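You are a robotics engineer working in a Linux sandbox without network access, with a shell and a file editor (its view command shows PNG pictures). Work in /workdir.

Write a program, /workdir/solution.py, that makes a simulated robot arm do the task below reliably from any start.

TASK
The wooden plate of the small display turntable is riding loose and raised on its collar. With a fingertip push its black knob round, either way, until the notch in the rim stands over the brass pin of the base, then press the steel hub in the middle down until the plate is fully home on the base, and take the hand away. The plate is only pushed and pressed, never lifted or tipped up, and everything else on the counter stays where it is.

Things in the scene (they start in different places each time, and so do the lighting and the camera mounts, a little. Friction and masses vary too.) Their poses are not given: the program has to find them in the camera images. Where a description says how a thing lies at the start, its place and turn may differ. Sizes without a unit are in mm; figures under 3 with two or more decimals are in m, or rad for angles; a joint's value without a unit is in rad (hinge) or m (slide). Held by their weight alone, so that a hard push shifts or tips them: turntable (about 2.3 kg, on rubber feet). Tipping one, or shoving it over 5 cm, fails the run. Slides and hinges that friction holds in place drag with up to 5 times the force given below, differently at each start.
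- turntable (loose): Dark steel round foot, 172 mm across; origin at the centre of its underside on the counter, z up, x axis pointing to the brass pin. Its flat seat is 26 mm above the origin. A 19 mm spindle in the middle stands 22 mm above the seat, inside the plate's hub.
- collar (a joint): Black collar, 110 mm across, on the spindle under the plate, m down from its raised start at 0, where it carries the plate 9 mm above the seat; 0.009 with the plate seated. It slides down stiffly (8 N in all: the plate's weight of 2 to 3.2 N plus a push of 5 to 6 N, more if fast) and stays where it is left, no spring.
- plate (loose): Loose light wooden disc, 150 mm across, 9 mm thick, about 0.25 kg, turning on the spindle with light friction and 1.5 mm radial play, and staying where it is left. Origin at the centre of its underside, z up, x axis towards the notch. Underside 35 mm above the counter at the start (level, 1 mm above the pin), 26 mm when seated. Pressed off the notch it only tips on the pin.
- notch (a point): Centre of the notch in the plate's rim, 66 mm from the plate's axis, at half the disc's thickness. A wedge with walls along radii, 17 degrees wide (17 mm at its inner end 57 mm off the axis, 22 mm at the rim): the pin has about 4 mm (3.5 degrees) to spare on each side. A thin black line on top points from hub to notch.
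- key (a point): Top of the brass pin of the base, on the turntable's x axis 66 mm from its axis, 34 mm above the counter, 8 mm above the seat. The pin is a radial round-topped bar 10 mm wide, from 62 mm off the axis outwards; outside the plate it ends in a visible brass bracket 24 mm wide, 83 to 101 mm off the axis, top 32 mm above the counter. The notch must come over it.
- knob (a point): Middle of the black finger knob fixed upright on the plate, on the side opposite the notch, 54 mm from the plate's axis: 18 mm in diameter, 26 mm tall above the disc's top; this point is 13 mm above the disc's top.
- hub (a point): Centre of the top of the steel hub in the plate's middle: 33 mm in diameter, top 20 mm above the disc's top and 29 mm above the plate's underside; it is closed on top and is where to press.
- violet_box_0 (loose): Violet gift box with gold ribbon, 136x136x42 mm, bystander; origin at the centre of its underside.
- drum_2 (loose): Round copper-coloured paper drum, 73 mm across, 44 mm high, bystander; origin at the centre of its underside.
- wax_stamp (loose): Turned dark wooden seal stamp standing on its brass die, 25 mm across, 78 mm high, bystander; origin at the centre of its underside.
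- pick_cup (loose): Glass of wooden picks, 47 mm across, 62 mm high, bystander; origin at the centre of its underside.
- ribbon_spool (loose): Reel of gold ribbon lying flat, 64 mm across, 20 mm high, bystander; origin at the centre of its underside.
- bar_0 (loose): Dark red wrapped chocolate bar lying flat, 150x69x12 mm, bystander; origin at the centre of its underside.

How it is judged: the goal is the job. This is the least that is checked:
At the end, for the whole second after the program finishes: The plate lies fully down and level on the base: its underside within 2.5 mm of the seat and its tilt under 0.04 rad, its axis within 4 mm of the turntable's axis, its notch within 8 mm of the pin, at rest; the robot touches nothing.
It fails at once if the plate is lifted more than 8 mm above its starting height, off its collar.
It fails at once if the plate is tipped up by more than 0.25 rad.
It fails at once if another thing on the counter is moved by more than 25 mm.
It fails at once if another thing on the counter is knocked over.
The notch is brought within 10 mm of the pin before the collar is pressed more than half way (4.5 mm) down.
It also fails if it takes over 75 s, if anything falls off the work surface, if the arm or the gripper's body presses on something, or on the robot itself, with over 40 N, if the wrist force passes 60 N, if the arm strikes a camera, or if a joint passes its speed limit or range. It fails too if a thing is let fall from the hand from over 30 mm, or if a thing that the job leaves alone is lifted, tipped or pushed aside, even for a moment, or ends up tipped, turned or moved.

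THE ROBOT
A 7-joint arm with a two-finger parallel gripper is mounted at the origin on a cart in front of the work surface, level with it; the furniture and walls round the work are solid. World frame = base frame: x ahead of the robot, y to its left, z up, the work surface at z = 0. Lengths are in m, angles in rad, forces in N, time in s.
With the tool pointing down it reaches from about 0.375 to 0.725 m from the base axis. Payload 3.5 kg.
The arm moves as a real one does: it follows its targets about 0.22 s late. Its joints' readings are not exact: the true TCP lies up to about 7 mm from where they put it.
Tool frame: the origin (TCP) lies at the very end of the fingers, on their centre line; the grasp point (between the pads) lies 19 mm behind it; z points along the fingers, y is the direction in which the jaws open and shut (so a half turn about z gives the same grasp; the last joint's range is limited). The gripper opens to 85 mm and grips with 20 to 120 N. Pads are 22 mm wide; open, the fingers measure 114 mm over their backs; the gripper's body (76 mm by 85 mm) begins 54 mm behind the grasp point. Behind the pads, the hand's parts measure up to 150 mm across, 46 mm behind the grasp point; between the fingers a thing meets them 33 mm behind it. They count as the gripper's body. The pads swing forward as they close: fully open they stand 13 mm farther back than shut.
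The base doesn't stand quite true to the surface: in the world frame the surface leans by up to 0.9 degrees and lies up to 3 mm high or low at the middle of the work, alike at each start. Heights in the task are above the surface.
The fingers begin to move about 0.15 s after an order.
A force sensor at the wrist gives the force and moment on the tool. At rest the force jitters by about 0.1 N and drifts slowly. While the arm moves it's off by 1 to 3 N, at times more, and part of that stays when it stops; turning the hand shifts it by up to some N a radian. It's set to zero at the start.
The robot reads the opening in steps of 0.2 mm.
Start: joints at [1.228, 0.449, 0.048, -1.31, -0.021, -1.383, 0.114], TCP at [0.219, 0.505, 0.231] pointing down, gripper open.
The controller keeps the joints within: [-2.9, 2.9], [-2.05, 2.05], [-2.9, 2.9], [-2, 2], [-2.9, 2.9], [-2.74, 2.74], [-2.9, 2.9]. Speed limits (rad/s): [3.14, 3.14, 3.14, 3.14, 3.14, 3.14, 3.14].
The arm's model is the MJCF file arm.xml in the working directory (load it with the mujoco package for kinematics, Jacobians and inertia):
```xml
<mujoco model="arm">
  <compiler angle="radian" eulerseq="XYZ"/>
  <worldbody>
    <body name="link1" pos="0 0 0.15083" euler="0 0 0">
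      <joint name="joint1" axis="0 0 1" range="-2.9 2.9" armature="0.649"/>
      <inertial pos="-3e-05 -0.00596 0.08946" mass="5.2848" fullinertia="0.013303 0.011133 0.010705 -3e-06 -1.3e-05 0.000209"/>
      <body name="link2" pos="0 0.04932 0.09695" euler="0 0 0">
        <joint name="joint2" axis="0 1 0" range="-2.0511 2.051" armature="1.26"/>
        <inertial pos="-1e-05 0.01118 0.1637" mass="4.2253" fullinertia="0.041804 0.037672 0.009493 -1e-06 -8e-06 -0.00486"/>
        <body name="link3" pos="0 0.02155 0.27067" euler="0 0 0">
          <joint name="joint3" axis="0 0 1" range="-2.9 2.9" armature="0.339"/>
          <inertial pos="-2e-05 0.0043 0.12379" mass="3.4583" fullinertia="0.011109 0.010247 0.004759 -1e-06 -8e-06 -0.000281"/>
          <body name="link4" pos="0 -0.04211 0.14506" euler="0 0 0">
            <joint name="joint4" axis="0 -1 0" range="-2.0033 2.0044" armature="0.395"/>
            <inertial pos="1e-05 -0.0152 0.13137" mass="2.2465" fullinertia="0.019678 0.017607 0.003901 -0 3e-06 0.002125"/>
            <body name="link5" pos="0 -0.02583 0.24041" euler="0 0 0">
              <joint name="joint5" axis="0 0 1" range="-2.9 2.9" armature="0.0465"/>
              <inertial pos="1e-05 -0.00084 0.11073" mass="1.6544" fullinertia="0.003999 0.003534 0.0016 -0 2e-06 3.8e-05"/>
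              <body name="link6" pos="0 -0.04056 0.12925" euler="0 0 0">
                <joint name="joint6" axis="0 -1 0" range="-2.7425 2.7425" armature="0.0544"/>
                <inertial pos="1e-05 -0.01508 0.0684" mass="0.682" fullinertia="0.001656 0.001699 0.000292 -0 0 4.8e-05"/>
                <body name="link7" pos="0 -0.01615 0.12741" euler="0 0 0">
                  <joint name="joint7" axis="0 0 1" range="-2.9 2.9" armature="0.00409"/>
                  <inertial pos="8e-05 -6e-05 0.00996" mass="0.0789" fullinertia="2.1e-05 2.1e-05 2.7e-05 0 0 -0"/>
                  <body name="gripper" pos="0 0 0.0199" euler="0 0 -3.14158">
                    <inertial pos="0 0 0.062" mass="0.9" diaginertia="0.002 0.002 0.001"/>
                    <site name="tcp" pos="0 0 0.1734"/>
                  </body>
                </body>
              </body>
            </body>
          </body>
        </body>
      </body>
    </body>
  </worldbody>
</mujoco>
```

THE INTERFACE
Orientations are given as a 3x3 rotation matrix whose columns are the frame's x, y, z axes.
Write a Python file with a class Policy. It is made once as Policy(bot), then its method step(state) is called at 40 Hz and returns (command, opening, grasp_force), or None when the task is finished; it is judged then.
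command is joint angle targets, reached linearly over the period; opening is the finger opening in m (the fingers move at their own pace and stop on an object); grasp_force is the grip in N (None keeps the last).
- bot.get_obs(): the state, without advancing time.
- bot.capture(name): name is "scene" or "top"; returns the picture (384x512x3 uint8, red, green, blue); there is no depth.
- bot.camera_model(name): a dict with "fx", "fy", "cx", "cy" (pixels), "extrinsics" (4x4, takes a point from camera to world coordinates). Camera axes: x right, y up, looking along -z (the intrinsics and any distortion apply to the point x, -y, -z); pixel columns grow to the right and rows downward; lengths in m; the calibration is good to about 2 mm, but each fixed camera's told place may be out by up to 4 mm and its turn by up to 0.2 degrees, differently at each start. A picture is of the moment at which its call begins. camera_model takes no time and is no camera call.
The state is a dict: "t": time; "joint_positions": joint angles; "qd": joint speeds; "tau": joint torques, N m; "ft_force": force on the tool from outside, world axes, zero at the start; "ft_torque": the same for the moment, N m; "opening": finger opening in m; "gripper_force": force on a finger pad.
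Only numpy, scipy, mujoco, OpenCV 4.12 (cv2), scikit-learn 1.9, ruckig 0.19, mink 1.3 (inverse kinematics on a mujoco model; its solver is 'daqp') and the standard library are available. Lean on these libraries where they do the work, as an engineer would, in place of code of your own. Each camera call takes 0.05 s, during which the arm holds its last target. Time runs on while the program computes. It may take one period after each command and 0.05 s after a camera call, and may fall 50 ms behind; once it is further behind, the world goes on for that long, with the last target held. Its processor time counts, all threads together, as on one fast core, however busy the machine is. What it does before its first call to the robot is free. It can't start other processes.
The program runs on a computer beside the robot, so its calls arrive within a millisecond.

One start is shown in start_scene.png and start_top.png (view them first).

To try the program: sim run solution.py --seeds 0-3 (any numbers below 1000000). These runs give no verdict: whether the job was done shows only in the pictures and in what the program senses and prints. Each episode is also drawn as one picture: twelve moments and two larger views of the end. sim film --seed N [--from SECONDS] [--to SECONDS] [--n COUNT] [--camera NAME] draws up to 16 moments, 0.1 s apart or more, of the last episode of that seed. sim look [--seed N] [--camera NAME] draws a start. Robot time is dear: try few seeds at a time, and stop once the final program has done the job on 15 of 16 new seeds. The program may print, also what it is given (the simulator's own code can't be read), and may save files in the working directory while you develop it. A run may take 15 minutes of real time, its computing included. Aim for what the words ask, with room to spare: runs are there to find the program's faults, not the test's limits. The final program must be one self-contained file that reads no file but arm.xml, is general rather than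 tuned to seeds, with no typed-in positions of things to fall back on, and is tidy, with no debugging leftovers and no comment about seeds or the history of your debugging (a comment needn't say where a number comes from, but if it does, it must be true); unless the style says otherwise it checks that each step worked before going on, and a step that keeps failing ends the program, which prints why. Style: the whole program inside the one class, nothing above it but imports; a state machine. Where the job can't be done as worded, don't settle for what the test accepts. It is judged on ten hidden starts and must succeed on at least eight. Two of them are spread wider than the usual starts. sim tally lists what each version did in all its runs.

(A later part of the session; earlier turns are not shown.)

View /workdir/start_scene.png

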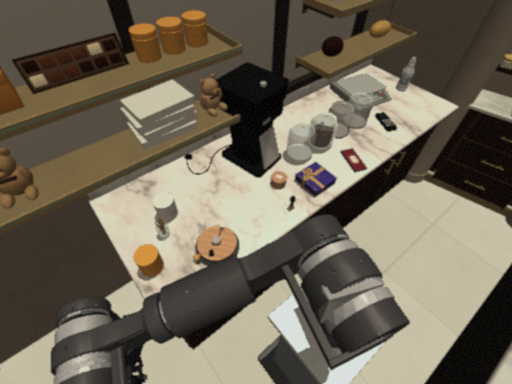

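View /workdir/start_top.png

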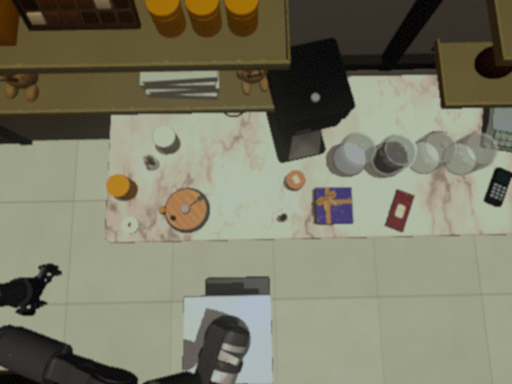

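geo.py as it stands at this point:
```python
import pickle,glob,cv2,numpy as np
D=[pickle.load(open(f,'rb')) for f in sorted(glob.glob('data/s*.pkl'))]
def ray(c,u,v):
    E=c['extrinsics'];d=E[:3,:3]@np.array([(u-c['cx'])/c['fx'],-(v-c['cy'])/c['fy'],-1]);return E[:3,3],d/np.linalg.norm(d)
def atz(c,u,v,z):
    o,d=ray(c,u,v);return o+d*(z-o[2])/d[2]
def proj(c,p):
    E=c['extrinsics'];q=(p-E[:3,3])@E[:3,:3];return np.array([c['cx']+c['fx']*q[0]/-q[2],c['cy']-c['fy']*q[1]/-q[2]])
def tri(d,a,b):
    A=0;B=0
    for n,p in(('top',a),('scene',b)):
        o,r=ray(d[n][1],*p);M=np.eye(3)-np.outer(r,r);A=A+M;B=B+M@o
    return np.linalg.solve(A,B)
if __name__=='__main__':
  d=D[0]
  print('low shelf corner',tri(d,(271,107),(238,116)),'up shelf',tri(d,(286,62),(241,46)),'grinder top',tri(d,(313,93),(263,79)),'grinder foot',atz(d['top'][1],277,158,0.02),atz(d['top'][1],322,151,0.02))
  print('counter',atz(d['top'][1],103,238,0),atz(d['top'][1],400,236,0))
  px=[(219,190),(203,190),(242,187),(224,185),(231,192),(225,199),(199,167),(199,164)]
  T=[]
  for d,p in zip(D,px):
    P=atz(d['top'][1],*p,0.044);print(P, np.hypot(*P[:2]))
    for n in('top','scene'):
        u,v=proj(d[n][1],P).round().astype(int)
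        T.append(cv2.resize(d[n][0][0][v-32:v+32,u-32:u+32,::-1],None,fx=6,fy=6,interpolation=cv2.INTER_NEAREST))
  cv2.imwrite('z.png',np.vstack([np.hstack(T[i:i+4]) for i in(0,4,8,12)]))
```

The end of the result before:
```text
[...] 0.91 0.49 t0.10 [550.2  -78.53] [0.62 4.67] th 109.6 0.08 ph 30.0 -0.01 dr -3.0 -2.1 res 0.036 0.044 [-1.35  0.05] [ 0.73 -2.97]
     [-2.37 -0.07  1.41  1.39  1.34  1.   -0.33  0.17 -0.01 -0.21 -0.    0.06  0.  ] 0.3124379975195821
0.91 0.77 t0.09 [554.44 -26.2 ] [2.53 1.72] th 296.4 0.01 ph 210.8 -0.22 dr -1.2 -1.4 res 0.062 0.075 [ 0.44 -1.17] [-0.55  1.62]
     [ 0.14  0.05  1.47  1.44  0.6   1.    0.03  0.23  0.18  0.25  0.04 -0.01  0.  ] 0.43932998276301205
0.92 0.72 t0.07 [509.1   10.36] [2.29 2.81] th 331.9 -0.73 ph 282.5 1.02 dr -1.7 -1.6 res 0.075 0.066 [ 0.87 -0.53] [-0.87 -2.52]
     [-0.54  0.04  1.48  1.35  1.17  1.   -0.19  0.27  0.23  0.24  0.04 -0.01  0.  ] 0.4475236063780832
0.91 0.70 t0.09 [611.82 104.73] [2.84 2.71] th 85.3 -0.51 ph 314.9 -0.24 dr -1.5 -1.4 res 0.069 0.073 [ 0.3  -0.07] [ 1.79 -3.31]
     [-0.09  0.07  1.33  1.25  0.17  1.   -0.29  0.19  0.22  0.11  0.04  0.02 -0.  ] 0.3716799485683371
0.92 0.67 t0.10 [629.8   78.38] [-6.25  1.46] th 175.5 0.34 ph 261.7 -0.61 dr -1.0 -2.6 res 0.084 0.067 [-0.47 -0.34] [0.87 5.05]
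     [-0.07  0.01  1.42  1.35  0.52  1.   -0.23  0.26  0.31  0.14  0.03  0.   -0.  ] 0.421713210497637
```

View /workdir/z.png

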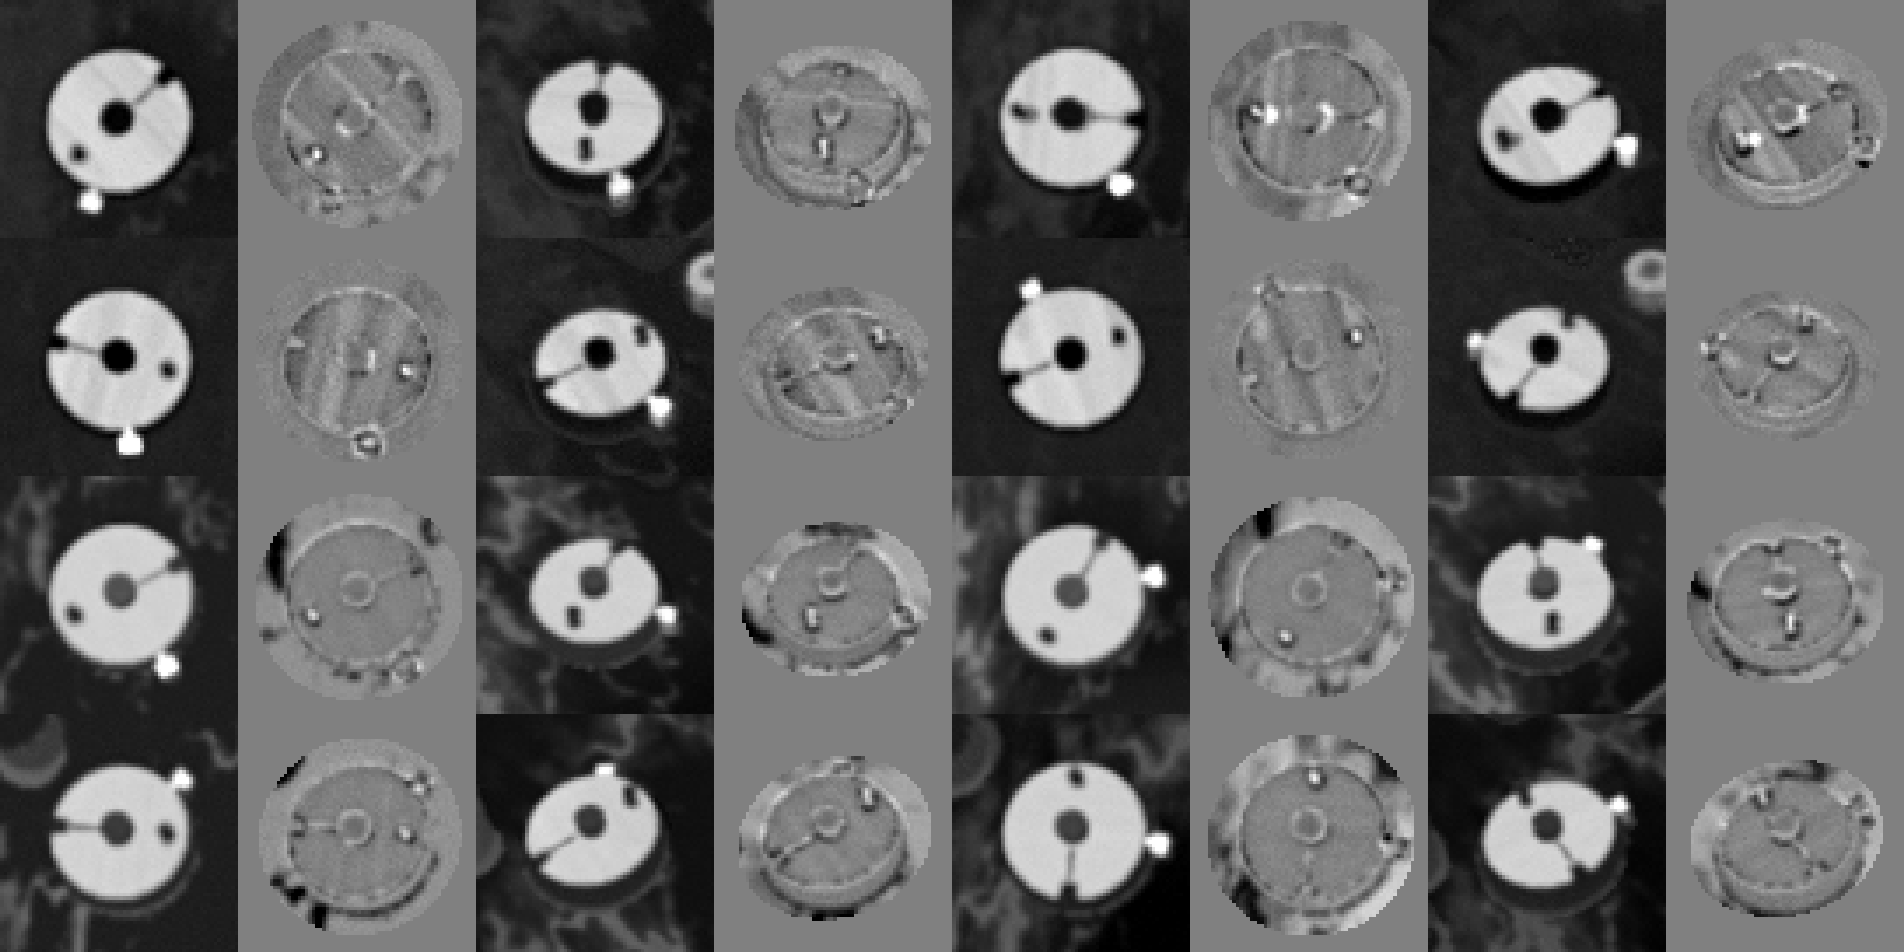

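```bash
cd /workdir; cat > solution.py <<'E'
import cv2
import mink
import mujoco
import numpy as np
import ruckig
from scipy.optimize import least_squares
from scipy.spatial.transform import Rotation


class Policy:
    """Turns the plate by its knob until the notch is over the pin, then presses it home.

    find -> stand_clear -> measure -+-> reach_knob -> lower -> push -> back_off -+
                 ^                  +-> reach_hub -> touch -> press -> release --+
                 |                  +-> finished                                 |
                 +------------------------------- rise <-------------------------+

    Each state is a method. It is called once the motion queued by the state before it
    has run out, and returns the next state. A hand pose is (x, y, z, twist): the place
    of the shut fingertips, and their turn about the vertical from the arm's heading.
    """

    DT = 0.025
    TIME_LIMIT = 71.0

    # The turntable (m, rad); heights are above the counter, with the plate raised.
    FOOT_R, SEAT_Z = 0.086, 0.026
    DISC_R, DISC_Z, DISC_H = 0.075, 0.044, 0.009
    HUB_R, HUB_H = 0.0165, 0.020
    KNOB_ORBIT, KNOB_R, KNOB_H = 0.054, 0.009, 0.026
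    NOTCH_INNER, NOTCH_HALF_ANGLE = 0.057, np.radians(8.5)
    PIN_INNER, PIN_HALF_WIDTH = 0.062, 0.005
    BRACKET_INNER, BRACKET_OUTER, BRACKET_HALF_WIDTH, BRACKET_Z = 0.083, 0.101, 0.012, 0.032
    STROKE = 0.009

    # Vision
    CAMERA_WEIGHTS = {"top": 0.6, "scene": 0.4}
    MIN_MATCH = 0.7
    MAX_MISFIT = 0.14
    MAX_DISAGREEMENT = np.radians(3.0)

    # The arm
    FINGER_HALF = 0.008                  # half the thickness of the shut fingertips
    TRAVEL_Z = 0.16
    WRIST_REACH = (0.41, 0.64)           # the hand leans to keep the wrist in this band
    WRIST_HEIGHT = 0.24
    TWIST_LIMIT = 2.6
    CLEAR_REACH, CLEAR_SWING = 0.43, -0.8    # beside the turntable, out of both views
    LAG = 0.35

    # Turning
    PUSH_Z = DISC_Z + 0.013
    RUN_UP = np.radians(19.0)
    STOP_SHORT = np.radians(9.0)
    ALIGNED = np.radians(1.4)
    MAX_PUSHES = 6

    # Pressing (m, s, N)
    BUMP_FORCE = 8.0
    TOUCH_FORCE = 2.5
    MAX_PRESS_FORCE = 46.0
    MAX_PRESSES = 3

    def __init__(self, bot):
        self.bot = bot
        model = mujoco.MjModel.from_xml_path("arm.xml")
        self.sensed = mink.Configuration(model)
        self.target = mink.Configuration(model)
        self.hand_task = mink.FrameTask("tcp", "site", position_cost=1.0, orientation_cost=0.3)
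        self.elbow_task = mink.PostureTask(model, cost=[0, 0, 0.02, 0, 0, 0, 0])
        self.elbow_task.set_target(np.zeros(model.nq))
        self.limits = [mink.ConfigurationLimit(model, min_distance_from_limits=0.03)]

        self.obs = bot.get_obs()
        self.target.update(self.obs["joint_positions"])
        hand = self.target.get_transform_frame_to_world("tcp", "site")
        x_axis, tip = hand.rotation().as_matrix()[:, 0], hand.translation()
        twist = self.wrap(np.arctan2(-x_axis[1], -x_axis[0]) - np.arctan2(tip[1], tip[0]))
        self.pose = np.r_[tip, twist]

        self.state = self.find
        self.queue = []
        self.guard_force = None      # force before a guarded motion; None while unguarded
        self.bumped = False
        self.centre = None
        self.centre_fixed = False
        self.failed_looks = self.pushes = self.presses = 0
        self.pushed_to = None        # where the last push should have left the knob
        self.push_offset = None      # (knob bearing, commanded minus seen bearing there)
        self.seated = False

    def step(self, state):
        self.obs = state
        if state["t"] > self.TIME_LIMIT:
            return self.give_up("out of time")
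        if self.guard_force is not None:
            if np.linalg.norm(state["ft_force"] - self.guard_force) > self.BUMP_FORCE:
                self.queue, self.guard_force, self.bumped = [], None, True
                self.pose = np.r_[self.sensed_tip(), self.pose[3]]
        if not self.queue:
            self.guard_force = None
            self.state = self.state()
            if self.state is None:
                return None
        if self.queue:
            self.pose = self.queue.pop(0)
        return self.solve_joints(self.pose), 0.0, 60.0

    # ------------------------------------------------------------------ states

    def find(self):
        picture, camera = self.photograph("top")
        self.centre = self.search(picture, camera, (0.55, 0.0), (0.35, 0.7))
        if self.centre is None:
            return self.look_again(self.find, "the turntable is not in the top picture")
        return self.stand_clear

    def stand_clear(self):
        heading = np.arctan2(self.centre[1], self.centre[0]) + self.CLEAR_SWING
        self.travel(self.CLEAR_REACH * self.unit(heading), self.pose[3])
        self.wait(self.LAG)
        return self.measure

    def measure(self):
        seen = self.observe()
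        if seen is None:
            return self.look_again(self.measure, "the plate and pin cannot be made out")
        centre, notch, pin = seen
        self.failed_looks = 0
        if not self.centre_fixed:
            self.centre, self.centre_fixed = centre, True
        self.knob, self.turn = notch + np.pi, self.wrap(pin - notch)
        print(f"{self.obs['t']:.1f} s: notch {np.degrees(self.turn):+.1f} deg from the pin")
        if self.pushed_to is not None:
            offset = self.wrap(self.pushed_to - self.knob)
            self.push_offset = (self.knob, offset) if abs(offset) < self.RUN_UP else None
            self.pushed_to = None
        if self.seated:
            if abs(self.turn) > self.NOTCH_HALF_ANGLE:
                return self.give_up("the hub went down but the notch is off the pin")
            print("done: the plate is home")
            return None
        if abs(self.turn) <= self.ALIGNED:
            return self.reach_hub
        return self.reach_knob

    def reach_knob(self):
        """Plans a push and brings the fingertip over its start, behind the knob."""
        if self.pushes == self.MAX_PUSHES:
            return self.give_up("the notch could not be brought over the pin")
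        self.pushes += 1
        self.way = np.sign(self.turn)
        goal = self.knob + self.turn
        self.arc_start = self.knob - self.way * self.RUN_UP
        if self.push_offset and abs(self.wrap(goal - self.push_offset[0])) < 3 * self.STOP_SHORT:
            self.arc_start += self.push_offset[1]
            self.arc_end = goal + self.push_offset[1]
        else:
            # The fingertip's error here is not known yet: this push serves to measure it.
            self.arc_end = goal - self.way * self.STOP_SHORT
        self.choose_finger(goal + self.way * self.STOP_SHORT)
        start = self.push_pose(self.arc_start)
        self.travel(start[:2], start[3])
        self.move_to_height(self.DISC_Z + self.KNOB_H + 0.015, 0.2)
        self.wait(self.LAG)
        return self.lower

    def lower(self):
        if self.obs["opening"] > 0.004:
            return self.give_up("the fingers did not shut")
        self.guard()
        self.move_to_height(self.PUSH_Z, 0.04)
        self.wait(0.15)
        return self.push

    def push(self):
        if self.bumped:
            print("the fingertip met something on its way down")
            return self.rise
        self.guard()
        # The last part is slow, so that the plate does not coast on.
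        slow_from = self.arc_end - self.way * min(0.12, abs(self.arc_end - self.arc_start))
        self.sweep(self.arc_start, slow_from, 0.9, 0.2)
        self.sweep(slow_from, self.arc_end, 0.2, 0.0, 0.2)
        self.wait(self.LAG + 0.15)
        return self.back_off

    def back_off(self):
        if self.bumped:
            print("the knob did not give way")
            return self.rise
        self.pushed_to = self.arc_end
        self.sweep(self.arc_end, self.arc_end - self.way * 0.12, 0.6)
        return self.rise

    def rise(self):
        self.bumped = False
        self.move_to_height(self.TRAVEL_Z, 0.25)
        return self.stand_clear

    def reach_hub(self):
        if self.presses == self.MAX_PRESSES:
            return self.give_up("the plate would not go home")
        self.presses += 1
        self.travel(self.centre, self.wrap(2 * self.pose[3]) / 2)
        self.move_to_height(self.DISC_Z + self.HUB_H + 0.014, 0.2)
        self.wait(self.LAG + 0.25)
        self.rest_force = None
        return self.touch

    def touch(self):
        if self.rest_force is None:
            self.rest_force = self.obs["ft_force"][2]
        if self.press_force() > self.TOUCH_FORCE:
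            self.touch_z = self.sensed_tip()[2]
            return self.press
        if self.pose[2] < self.DISC_Z + self.HUB_H - 0.02:
            print("the fingertip did not find the hub")
            return self.rise
        self.creep(-0.006)
        return self.touch

    def press(self):
        spare = self.MAX_PRESS_FORCE - self.press_force()
        if spare < 4:
            self.seated = True
            return self.release
        self.creep(-min(0.004, spare * 0.00012))
        return self.press

    def release(self):
        if self.press_force() < self.TOUCH_FORCE:
            print("travel", self.touch_z - self.sensed_tip()[2], "touch", self.touch_z)
            return self.rise
        self.creep(0.004)
        return self.release

    def look_again(self, state, reason):
        self.failed_looks += 1
        if self.failed_looks > 3:
            return self.give_up(reason)
        self.wait(0.3)
        return state

    @staticmethod
    def give_up(reason):
        print("giving up:", reason)
        return None

    # ------------------------------------------------------------------ motion

    @staticmethod
    def wrap(angle):
        return (angle + np.pi) % (2 * np.pi) - np.pi

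    @staticmethod
    def unit(angle):
        return np.array([np.cos(angle), np.sin(angle)])

    def sensed_tip(self):
        self.sensed.update(self.obs["joint_positions"])
        return self.sensed.get_transform_frame_to_world("tcp", "site").translation()

    def press_force(self):
        return self.obs["ft_force"][2] - self.rest_force

    def guard(self):
        self.guard_force = self.obs["ft_force"].copy()

    def solve_joints(self, pose):
        reach, heading = np.hypot(*pose[:2]), np.arctan2(pose[1], pose[0])
        lean = (np.clip(reach, *self.WRIST_REACH) - reach) / self.WRIST_HEIGHT
        turn = Rotation.from_euler("ZYZ", [heading, np.pi + lean, -pose[3]])
        self.hand_task.set_target(mink.SE3.from_rotation_and_translation(
            mink.SO3.from_matrix(turn.as_matrix()), pose[:3]))
        for _ in range(3):
            speed = mink.solve_ik(self.target, [self.hand_task, self.elbow_task], self.DT,
                                  "daqp", damping=1e-6, limits=self.limits)
            self.target.integrate_inplace(speed, self.DT)
        return self.target.q

    def push_pose(self, bearing):
        """The hand pose with the back of a finger flat against a knob at this bearing."""
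        behind = -self.way * (self.KNOB_R + self.FINGER_HALF) * self.unit(bearing + np.pi / 2)
        tip = self.centre + self.KNOB_ORBIT * self.unit(bearing) + behind
        return np.r_[tip, self.PUSH_Z, bearing + self.half_turns * np.pi - np.arctan2(tip[1], tip[0])]

    def choose_finger(self, farthest):
        """Picks the finger that lets the last joint follow the arc, or cuts the arc short."""
        heading = np.arctan2(self.centre[1], self.centre[0])

        def cost(half_turns):
            first, last = np.array([self.arc_start, farthest]) + half_turns * np.pi - heading
            return (abs(first) > self.TWIST_LIMIT, max(abs(last) - self.TWIST_LIMIT, 0),
                    abs(first - self.pose[3]))

        self.half_turns = min(range(-5, 6), key=cost)
        middle = heading - self.half_turns * np.pi
        self.arc_end = np.clip(self.arc_end, middle - self.TWIST_LIMIT, middle + self.TWIST_LIMIT)

    def profile(self, start, end, speed, accel, start_speed=0.0, end_speed=0.0):
        """A jerk-limited straight run from start to end, sampled once a period."""
        count = len(start)
        ask = ruckig.InputParameter(count)
        ask.current_position, ask.target_position = list(start), list(end)
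        ask.current_velocity, ask.target_velocity = [start_speed] * count, [end_speed] * count
        ask.max_velocity, ask.max_acceleration = list(speed), list(accel)
        ask.max_jerk = [8 * a for a in accel]
        ask.synchronization = ruckig.Synchronization.Phase
        run = ruckig.Trajectory(count)
        ruckig.Ruckig(count).calculate(ask, run)
        times = np.linspace(0, run.duration, int(np.ceil(run.duration / self.DT)) + 1)[1:]
        return [np.array(run.at_time(t)[0]) for t in times]

    def last_pose(self):
        return self.queue[-1] if self.queue else self.pose

    def travel(self, place, twist):
        """Swings the hand round the base to a place, above everything on the counter."""
        def polar(x, y, *rest):
            return [np.hypot(x, y), np.arctan2(y, x), *rest]

        run = self.profile(polar(*self.last_pose()), polar(*place, self.TRAVEL_Z, twist),
                           (0.3, 1.1, 0.25, 2.0), (1.0, 2.5, 1.0, 6.0))
        self.queue += [np.r_[p[0] * self.unit(p[1]), p[2:]] for p in run]

    def move_to_height(self, z, speed):
        x, y, start, twist = self.last_pose()
        self.queue += [np.r_[x, y, p, twist] for p in self.profile([start], [z], [speed], [1.0])]

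    def sweep(self, start, end, speed, end_speed=0.0, start_speed=0.0):
        way = np.sign(end - start)
        run = self.profile([start], [end], [speed], [1.5], way * start_speed, way * end_speed)
        self.queue += [self.push_pose(p[0]) for p in run]

    def creep(self, speed):
        self.queue.append(self.pose + [0, 0, speed * self.DT, 0])

    def wait(self, seconds):
        self.queue += [self.last_pose()] * round(seconds / self.DT)

    # ------------------------------------------------------------------ vision

    def photograph(self, name):
        return self.bot.capture(name).astype(np.float32), self.bot.camera_model(name)

    def observe(self):
        """The plate's centre and the bearings of notch and pin, or None if in doubt."""
        views, weights = [], []
        for name, weight in self.CAMERA_WEIGHTS.items():
            picture, camera = self.photograph(name)
            centre = self.search(picture, camera, self.centre, (0.13, 0.13))
            view = None if centre is None else self.fit(picture, camera, centre)
            if view is not None:
                views.append(view)
                weights.append(weight)
        if not views:
            return None
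        centres, bearings = map(np.array, zip(*views))
        spread = self.wrap(bearings - bearings[0])
        if np.abs(spread).max() > self.MAX_DISAGREEMENT:
            centres, spread, weights = centres[:1], spread[:1], weights[:1]
        notch, pin = bearings[0] + np.average(spread, 0, weights)
        return np.average(centres, 0, weights), notch, pin

    @staticmethod
    def project(camera, x, y, z):
        place = camera["extrinsics"]
        p = (np.stack(np.broadcast_arrays(x, y, z), -1) - place[:3, 3]) @ place[:3, :3]
        return (camera["cx"] - camera["fx"] * p[..., 0] / p[..., 2],
                camera["cy"] + camera["fy"] * p[..., 1] / p[..., 2])

    def sample(self, picture, camera, x, y, z):
        u, v = self.project(camera, x, y, z)
        return cv2.remap(picture, u.astype(np.float32), v.astype(np.float32), cv2.INTER_LINEAR,
                         borderMode=cv2.BORDER_REPLICATE)

    def rings(self, picture, camera, centre, radii, z):
        """The picture along level circles round centre: a row per radius, a column per degree."""
        x, y = centre[:, None, None] + self.unit(np.radians(np.arange(360)))[:, None] * np.c_[radii]
        return self.sample(picture, camera, x, y, z)

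    def search(self, picture, camera, middle, extent):
        """The centre of the best match to a wooden ring round a steel hub, or None."""
        cell, half = 0.003, 30
        x, y = np.meshgrid(*(np.arange(m - e, m + e, cell) for m, e in zip(middle, extent)))
        warmth = self.sample(picture[..., 0] - picture[..., 2], camera, x, y, self.DISC_Z)
        radius = cell * np.hypot(*np.mgrid[-half:half + 1, -half:half + 1])
        ring = ((radius > self.HUB_R) & (radius < self.DISC_R)).astype(np.float32)
        match = cv2.matchTemplate(warmth, cv2.GaussianBlur(ring, (0, 0), 1), cv2.TM_CCOEFF_NORMED)
        _, best, _, (column, row) = cv2.minMaxLoc(match)
        if best < self.MIN_MATCH:
            return None
        return np.array([x[0, column + half], y[row + half, 0]])

    def rough_bearings(self, yellow, camera, centre):
        """Bearings of the notch (with its line and the knob opposite) and the bracket."""
        def level(radii, z, degrees=0):
            row = self.rings(yellow, camera, centre, radii, z).mean(0)
            return np.mean([np.roll(row, k) for k in range(-degrees, degrees + 1)], 0)

        knob = level([0.051, 0.057], self.DISC_Z + self.KNOB_H / 2, 4)
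        notch = level([0.062, 0.066], self.DISC_Z, 4) + level([0.03, 0.04, 0.05], self.DISC_Z)
        brass = level([0.088, 0.092, 0.096], self.BRACKET_Z, 4)
        beside = (np.roll(brass, 18) + np.roll(brass, -18)) / 2
        beyond = np.maximum(level([0.112, 0.116], self.BRACKET_Z, 4), 0)
        return np.array([np.argmin(notch + np.roll(knob, 180)), np.argmax(brass - beside - beyond)])

    def draw(self, hit, soft, centre, notch, pin, bracket_shift):
        """How much of each pixel every surface of the turntable covers; the wood comes first.

        hit(z) is where the pixels' rays pass height z, as complex x + iy; soft is the
        width of an edge.
        """
        def inside(distance):
            return np.clip(0.5 - distance / soft, 0, 1)

        def on_plate(z):
            return (hit(z) - centre) * complex(np.exp(-1j * notch))

        def on_base(z):
            return (hit(z) - centre) * complex(np.exp(-1j * pin)) - bracket_shift

        def bar(p, inner, outer, half_width):
            return inside(inner - p.real) * inside(p.real - outer) * inside(abs(p.imag) - half_width)

        def disc(z):
            p = on_plate(z)
            wedge = inside(abs(p.imag) - p.real * float(np.tan(self.NOTCH_HALF_ANGLE)))
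            return inside(abs(p) - self.DISC_R) * (1 - wedge * inside(self.NOTCH_INNER - p.real))

        def post(x, radius, height):
            levels = (self.DISC_Z + height * k / 3 for k in range(4))
            return np.max([inside(abs(on_plate(z) - x) - radius) for z in levels], 0)

        def bracket(z):
            return bar(on_base(z), self.BRACKET_INNER, self.BRACKET_OUTER, self.BRACKET_HALF_WIDTH)

        top = on_plate(self.DISC_Z)
        nearest_first = [
            ("hub top", inside(abs(on_plate(self.DISC_Z + self.HUB_H)) - self.HUB_R)),
            ("hub side", post(0, self.HUB_R, self.HUB_H)),
            ("knob", post(-self.KNOB_ORBIT, self.KNOB_R, self.KNOB_H)),
            ("line", bar(top, 0.02, self.NOTCH_INNER, 0.0012)),
            ("wood", disc(self.DISC_Z)),
            ("rim", np.maximum(disc(self.DISC_Z - self.DISC_H / 2), disc(self.DISC_Z - self.DISC_H))),
            ("pin", bar(on_base(self.BRACKET_Z), self.PIN_INNER, self.BRACKET_INNER,
                        self.PIN_HALF_WIDTH)),
            ("bracket top", bracket(self.BRACKET_Z)),
            ("bracket side", bracket(self.BRACKET_Z - 0.003)),
            ("foot", inside(abs(on_base(self.SEAT_Z)) - self.FOOT_R)),
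            ("bracket side", np.max([bracket(self.SEAT_Z - d) for d in (0, 0.006, 0.012)], 0)),
            ("counter", 1.0),
        ]
        cover, uncovered = {"wood": 0, "bracket top": 0}, 1.0
        for name, shape in nearest_first:
            cover[name] = cover.get(name, 0) + shape * uncovered
            uncovered = uncovered * (1 - shape)
        shading = [cover["wood"] * slope / self.DISC_R for slope in (top.real, top.imag)]
        return [*cover.values(), *shading]

    def fit(self, picture, camera, centre):
        """Fits a drawing of the turntable to the picture: (centre, [notch, pin]) or None.

        The fit is to yellowness against the counter, in which wood and brass stand out
        while steel, marble and the shadows on it are all near zero.
        """
        white = np.median(self.rings(picture, camera, centre, [0.11, 0.12, 0.13], 0.0), (0, 1))
        yellow = ((picture / white) @ [0.5, 0.5, -1.0]).astype(np.float32)

        half, fine, blur = 34, 2, 0.8
        u0, v0 = np.round(self.project(camera, *centre, self.BRACKET_Z))
        patch = cv2.getRectSubPix(yellow, (2 * half, 2 * half), (u0 - 0.5, v0 - 0.5))
        steps = (np.arange(2 * half * fine) + 0.5) / fine - 0.5 - half
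        u, v = np.meshgrid(u0 + steps, v0 + steps)
        rays = np.stack([(u - camera["cx"]) / camera["fx"], (camera["cy"] - v) / camera["fy"],
                         -np.ones_like(u)], -1) @ camera["extrinsics"][:3, :3].T
        slope = ((rays[..., 0] + 1j * rays[..., 1]) / rays[..., 2]).astype(np.complex64)
        eye = camera["extrinsics"][:3, 3]
        soft = float(np.linalg.norm(eye - [*centre, self.DISC_Z]) / camera["fx"] / fine)

        def hit(z):
            return complex(*eye[:2]) + slope * float(z - eye[2])

        def to_pixels(layer):
            layer = cv2.GaussianBlur(layer.astype(np.float32), (0, 0), blur * fine)
            return cv2.resize(layer, patch.shape, interpolation=cv2.INTER_AREA)

        near = to_pixels(abs(hit(self.BRACKET_Z) - complex(*centre)) < 0.112) > 0.5
        seen = patch[near].astype(float)

        def compare(p):
            """p: centre shift (mm), notch and pin bearings (degrees), bracket shift (mm)."""
            layers = self.draw(hit, soft, complex(*(centre + p[:2] / 1000)), *np.radians(p[2:4]),
                               float(p[4] / 1000))
            cover = np.stack([to_pixels(layer)[near] for layer in layers], 1).astype(float)
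            shades = np.linalg.solve(cover.T @ cover + 0.01 * np.eye(len(layers)), cover.T @ seen)
            return cover @ shades - seen, shades

        def jacobian(p):
            here = compare(p)[0]
            return np.stack([(compare(p + nudge)[0] - here) / 0.2 for nudge in 0.2 * np.eye(5)], 1)

        guess = np.r_[0.0, 0.0, self.rough_bearings(yellow, camera, centre), 0.0]
        p = least_squares(lambda p: compare(p)[0], guess, jacobian, loss="soft_l1", f_scale=0.03,
                          max_nfev=12, xtol=1e-4, ftol=1e-4).x
        misfit, (wood, brass, *_) = compare(p)
        if misfit.std() > self.MAX_MISFIT * wood or brass < 0.5 * wood or abs(p[4]) > 6:
            return None
        return centre + p[:2] / 1000, np.radians(p[2:4])
E
cat > wrap.py <<'E'

import pickle, glob, os, time
_P=Policy
class Policy(_P):
    def __init__(s,bot):
        super().__init__(bot); s.log=[]; s.pics=[]
        c=bot.camera_model('top')['extrinsics']; s.tag='%05d'%(int(abs(c[0,3])*1e7)%100000); print('tag',s.tag)
    def photograph(s,n):
        r=super().photograph(n); s.pics.append((s.obs['t'],n,r[0].astype('u1'),r[1])); return r
    def fit(s,*a):
        r=super().fit(*a); print('   fit',None if r is None else (np.round(r[0]*1e3,1),np.round(np.degrees(r[1]),1), round(float(np.degrees(s.wrap(r[1][1]-r[1][0]))),2))); return r
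    def measure(s):
        r=super().measure()
        if s.push_offset: print('   offset deg',round(np.degrees(s.push_offset[1]),2),'way',s.way)
        return r
    def step(s,st):
        r=super().step(st)
        s.log.append((st['t'],s.state.__name__ if s.state else 'end',s.pose.copy(),s.sensed_tip().copy(),st['ft_force'].copy(),st['joint_positions'].copy(),s.target.q,st['opening']))
        if r is None or len(s.log)%200==0: pickle.dump((s.log,s.pics),open(f'data/r{s.tag}.pkl','wb'))
        return r
E
cat > off.py <<'E'
import numpy as np,pickle,glob,time
from solution import Policy
from geo import D
class Bot:
    def __init__(s,d):s.d=d
    def get_obs(s):return s.d['st']
    def capture(s,n):return s.d[n][0][0]
    def camera_model(s,n):return s.d[n][1]
np.set_printoptions(precision=3,suppress=True,linewidth=200)
for d in D:
    p=Policy(Bot(d));st=dict(d['st']);st['opening']=0;Q=[];err=0;t0=time.process_time()
    for i in range(600):
        r=p.step(st);st['joint_positions']=r[0];st['t']+=.025;Q.append(r[0]);p.obs=st
        err=max(err,np.linalg.norm(p.sensed_tip()-p.pose[:3]))
        if p.state==p.rise:break
    Q=np.array(Q);print(i,round(time.process_time()-t0,2),err,np.abs(np.diff(Q,axis=0)).max(0)/.025,Q.min(0),Q.max(0),np.abs(Q[0]-d['st']['joint_positions']).max())
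E
python off.py; python -c "
import matplotlib;print(matplotlib.__version__)"
```

```text
2.7 s: notch -152.9 deg from the pin
445 0.45 0.9894223182905343 [ 99.978 100.82   82.768 129.249  76.341  93.904 137.007] [-0.761 -0.556 -1.964 -1.811 -0.104 -2.695 -1.083] [ 1.747  2.021  0.105  1.974  2.129 -0.348  2.87 ] 0.05045947290380992
2.6 s: notch -51.4 deg from the pin
359 0.35 3.230466676328453e-12 [1.086 0.247 0.    0.359 0.    0.48  1.878] [-0.505  0.24  -0.    -1.811 -0.    -1.384  0.102] [ 1.266  0.681  0.    -1.296  0.    -0.931  2.723] 0.0504607316067301
2.8 s: notch +113.4 deg from the pin
483 0.33 0.813911133982481 [121.877  48.711  95.618  22.527 137.567  94.752  54.47 ] [-0.756  0.24  -2.567 -1.973 -2.87  -2.499 -0.352] [ 2.867  1.974  0.    -1.185  1.897  1.178  2.87 ] 0.05046220220001833
2.9 s: notch -79.6 deg from the pin
388 0.34 2.9641818447655484e-12 [1.081 0.569 0.    0.889 0.    0.432 0.966] [-0.817  0.24  -0.    -1.811 -0.    -1.384  0.102] [ 1.266  0.74   0.    -1.203  0.    -0.947  2.327] 0.050458776905144234
2.8 s: notch -85.8 deg from the pin
392 0.28 1.8963430672967345e-12 [1.085 0.233 0.    0.307 0.    0.473 0.972] [-0.72   0.24  -0.    -1.811 -0.    -1.384  0.102] [ 1.266  0.696  0.    -1.296  0.    -0.906  2.579] 0.05046017896584201
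2.7 s: notch -48.7 deg from the pin
391 0.34 1.3806407657652495 [ 57.44   76.727 116.229  93.517 105.179  88.207 105.826] [-0.653  0.101 -1.998 -1.973 -2.87  -2.018  0.102] [1.565 2.019 0.908 0.701 2.105 0.944 2.87 ] 0.05045967008746239
2.6 s: notch -130.3 deg from the pin
414 0.41 1.1511093104470633 [39.943 43.897 91.82  96.097 86.757 95.518  8.843] [-0.506  0.24  -1.842 -1.811 -2.777 -2.694  0.102] [ 1.421  1.96   2.108  1.425  1.764 -0.296  2.87 ] 0.05045959939982515
2.6 s: notch +85.7 deg from the pin
422 0.32 0.7515083065189986 [ 68.898  40.923 123.898 125.77  174.818 116.003 223.783] [-1.135  0.24  -2.775 -1.811 -2.87  -2.04  -2.725] [1.266 1.972 0.33  1.951 2.87  2.649 2.87 ] 0.05045918240900002
Traceback (most recent call last):
  File "<string>", line 2, in <module>
    import matplotlib;print(matplotlib.__version__)
    ^^^^^^^^^^^^^^^^^
ModuleNotFoundError: No module named 'matplotlib'
```

```bash
cd /workdir; python - <<'E'
s=open('solution.py').read()
s=s.replace("np.arctan2(-x_axis[1], -x_axis[0])","np.arctan2(x_axis[1], x_axis[0])").replace("np.pi + lean, -pose[3]]","np.pi + lean, np.pi - pose[3]]")
s=s.replace("        self.elbow_task.set_target(np.zeros(model.nq))\n","")
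s=s.replace("""        hand = self.target""","""        self.elbow_task.set_target_from_configuration(self.target)
        hand = self.target""")
open('solution.py','w').write(s)
E
python off.py; python - <<'E'
from off import *
p=Policy(Bot(D[0]))
for r in(.34,.38,.41,.64,.68,.72,.75):
  for z in(.055,.16):
    for k in np.linspace(0,1,40): q=p.solve_joints(p.pose+(np.r_[r,0,z,0]-p.pose)*k)
    p.pose=np.r_[r,0,z,0];p.target.update(q);print(r,z,q,p.target.get_transform_frame_to_world('tcp','site').translation(),p.target.get_transform_frame_to_world('link7','body').translation())
E
```

```text
2.7 s: notch -152.9 deg from the pin
405 0.41 8.110573682308491e-13 [1.091 0.263 0.    0.319 0.022 0.517 0.978] [-0.679  0.23   0.05  -1.846 -0.036 -1.383  0.118] [ 1.233  0.628  0.05  -1.308 -0.013 -0.851  2.799] 0.0047877722875831336
2.6 s: notch -51.4 deg from the pin
359 0.35 1.10649134512765e-12 [1.093 0.246 0.    0.357 0.019 0.481 1.905] [-0.547  0.23   0.05  -1.822 -0.037 -1.383 -1.438] [ 1.233  0.67   0.05  -1.308 -0.013 -0.929  0.142] 0.004786314882165705
2.8 s: notch +113.4 deg from the pin
420 0.29 1.7772159046129371e-12 [1.084 0.233 0.    0.299 0.019 0.483 1.976] [-0.799  0.23   0.05  -1.822 -0.039 -1.383  0.034] [ 1.233  0.744  0.05  -1.308 -0.013 -0.923  2.154] 0.004788279096910264
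2.9 s: notch -79.6 deg from the pin
403 0.35 8.057646664683248e-13 [1.087 0.342 0.    0.558 0.016 0.448 2.023] [-0.86   0.23   0.05  -1.822 -0.038 -1.383 -2.316] [ 1.233  0.729  0.05  -1.216 -0.013 -0.945  0.142] 0.0047900970781907665
2.8 s: notch -85.8 deg from the pin
403 0.31 5.474248221518859e-13 [1.091 0.24  0.    0.306 0.02  0.491 2.002] [-0.762  0.23   0.05  -1.822 -0.037 -1.383 -2.239] [ 1.233  0.685  0.05  -1.308 -0.013 -0.904  0.142] 0.0047885467270856845
2.7 s: notch -48.7 deg from the pin
358 0.36 5.464205707732423e-13 [1.086 0.269 0.    0.315 0.022 0.525 1.005] [-0.696  0.23   0.05  -1.88  -0.03  -1.383  0.118] [ 1.233  0.47   0.05  -1.308 -0.013 -0.837  1.444] 0.004788436544239702
2.6 s: notch -130.3 deg from the pin
418 0.42 1.7771460830673828e-12 [1.081 0.598 0.    0.998 0.03  0.444 2.04 ] [-0.549  0.23   0.05  -1.822 -0.043 -1.383 -1.623] [ 1.233  0.803  0.05  -1.069 -0.013 -0.995  0.971] 0.004785084793299064
2.6 s: notch +85.7 deg from the pin
382 0.35 3.789341211654515e-12 [1.088 0.737 0.    1.269 0.092 1.088 0.836] [-0.591  0.23   0.05  -1.822 -0.069 -1.383 -0.956] [ 1.233  0.782  0.05  -1.075 -0.013 -0.881  0.59 ] 0.00478789909242415
2.7 s: notch -152.9 deg from the pin
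405 0.41 8.110573682308491e-13 [1.091 0.263 0.    0.319 0.022 0.517 0.978] [-0.679  0.23   0.05  -1.846 -0.036 -1.383  0.118] [ 1.233  0.628  0.05  -1.308 -0.013 -0.851  2.799] 0.0047877722875831336
2.6 s: notch -51.4 deg from the pin
359 0.39 1.10649134512765e-12 [1.093 0.246 0.    0.357 0.019 0.481 1.905] [-0.547  0.23   0.05  -1.822 -0.037 -1.383 -1.438] [ 1.233  0.67   0.05  -1.308 -0.013 -0.929  0.142] 0.004786314882165705
2.8 s: notch +113.4 deg from the pin
420 0.31 1.7772159046129371e-12 [1.084 0.233 0.    0.299 0.019 0.483 1.976] [-0.799  0.23   0.05  -1.822 -0.039 -1.383  0.034] [ 1.233  0.744  0.05  -1.308 -0.013 -0.923  2.154] 0.004788279096910264
2.9 s: notch -79.6 deg from the pin
403 0.36 8.057646664683248e-13 [1.087 0.342 0.    0.558 0.016 0.448 2.023] [-0.86   0.23   0.05  -1.822 -0.038 -1.383 -2.316] [ 1.233  0.729  0.05  -1.216 -0.013 -0.945  0.142] 0.0047900970781907665
2.8 s: notch -85.8 deg from the pin
403 0.29 5.474248221518859e-13 [1.091 0.24  0.    0.306 0.02  0.491 2.002] [-0.762  0.23   0.05  -1.822 -0.037 -1.383 -2.239] [ 1.233  0.685  0.05  -1.308 -0.013 -0.904  0.142] 0.0047885467270856845
2.7 s: notch -48.7 deg from the pin
358 0.33 5.464205707732423e-13 [1.086 0.269 0.    0.315 0.022 0.525 1.005] [-0.696  0.23   0.05  -1.88  -0.03  -1.383  0.118] [ 1.233  0.47   0.05  -1.308 -0.013 -0.837  1.444] 0.004788436544239702
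2.6 s: notch -130.3 deg from the pin
418 0.42 1.7771460830673828e-12 [1.081 0.598 0.    0.998 0.03  0.444 2.04 ] [-0.549  0.23   0.05  -1.822 -0.043 -1.383 -1.623] [ 1.233  0.803  0.05  -1.069 -0.013 -0.995  0.971] 0.004785084793299064
2.6 s: notch +85.7 deg from the pin
382 0.33 3.789341211654515e-12 [1.088 0.737 0.    1.269 0.092 1.088 0.836] [-0.591  0.23   0.05  -1.822 -0.069 -1.383 -0.956] [ 1.233  0.782  0.05  -1.075 -0.013 -0.881  0.59 ] 0.00478789909242415
0.34 0.055 [ 0.084  0.413  0.05  -1.951  0.021 -1.068  0.121] [ 0.34  -0.     0.055] [ 0.396 -0.     0.24 ]
0.34 0.16 [ 0.082  0.251  0.05  -1.83   0.026 -1.35   0.124] [ 0.34 -0.    0.16] [ 0.396 -0.     0.345]
0.38 0.055 [ 0.112  0.377  0.019 -1.973  0.012 -0.916  0.123] [0.38  0.    0.055] [ 0.404 -0.     0.247]
0.38 0.16 [ 0.085  0.211  0.05  -1.851  0.007 -1.203  0.132] [ 0.38 -0.    0.16] [ 0.404 -0.     0.352]
0.41 0.055 [ 0.204  0.38  -0.089 -1.973  0.048 -0.793  0.087] [0.411 0.    0.055] [ 0.411 -0.     0.248]
0.41 0.16 [ 0.088  0.186  0.05  -1.878 -0.011 -1.078  0.142] [ 0.41 -0.    0.16] [ 0.41  -0.     0.353]
0.64 0.055 [ 0.057  0.805  0.05  -1.207 -0.04  -1.13   0.109] [ 0.64  -0.     0.055] [0.64  0.    0.248]
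0.64 0.16 [ 0.058  0.716  0.05  -1.069 -0.034 -1.357  0.104] [ 0.64 -0.    0.16] [0.64  0.    0.353]
0.68 0.055 [ 0.057  0.78   0.05  -1.272 -0.063 -0.925  0.124] [ 0.68  -0.     0.055] [ 0.648 -0.     0.246]
0.68 0.16 [ 0.059  0.684  0.05  -1.141 -0.052 -1.152  0.112] [0.68 0.   0.16] [0.648 0.    0.351]
0.72 0.055 [ 0.057  0.77   0.05  -1.338 -0.099 -0.705  0.152] [ 0.72  -0.     0.055] [ 0.657 -0.     0.238]
0.72 0.16 [ 0.059  0.664  0.05  -1.217 -0.077 -0.93   0.129] [0.72 0.   0.16] [0.657 0.    0.343]
0.75 0.055 [ 0.057  0.775  0.05  -1.384 -0.144 -0.531  0.193] [ 0.75  -0.     0.055] [ 0.664 -0.     0.228]
0.75 0.16 [ 0.059  0.659  0.05  -1.273 -0.104 -0.755  0.151] [0.75 0.   0.16] [0.664 0.    0.333]
```

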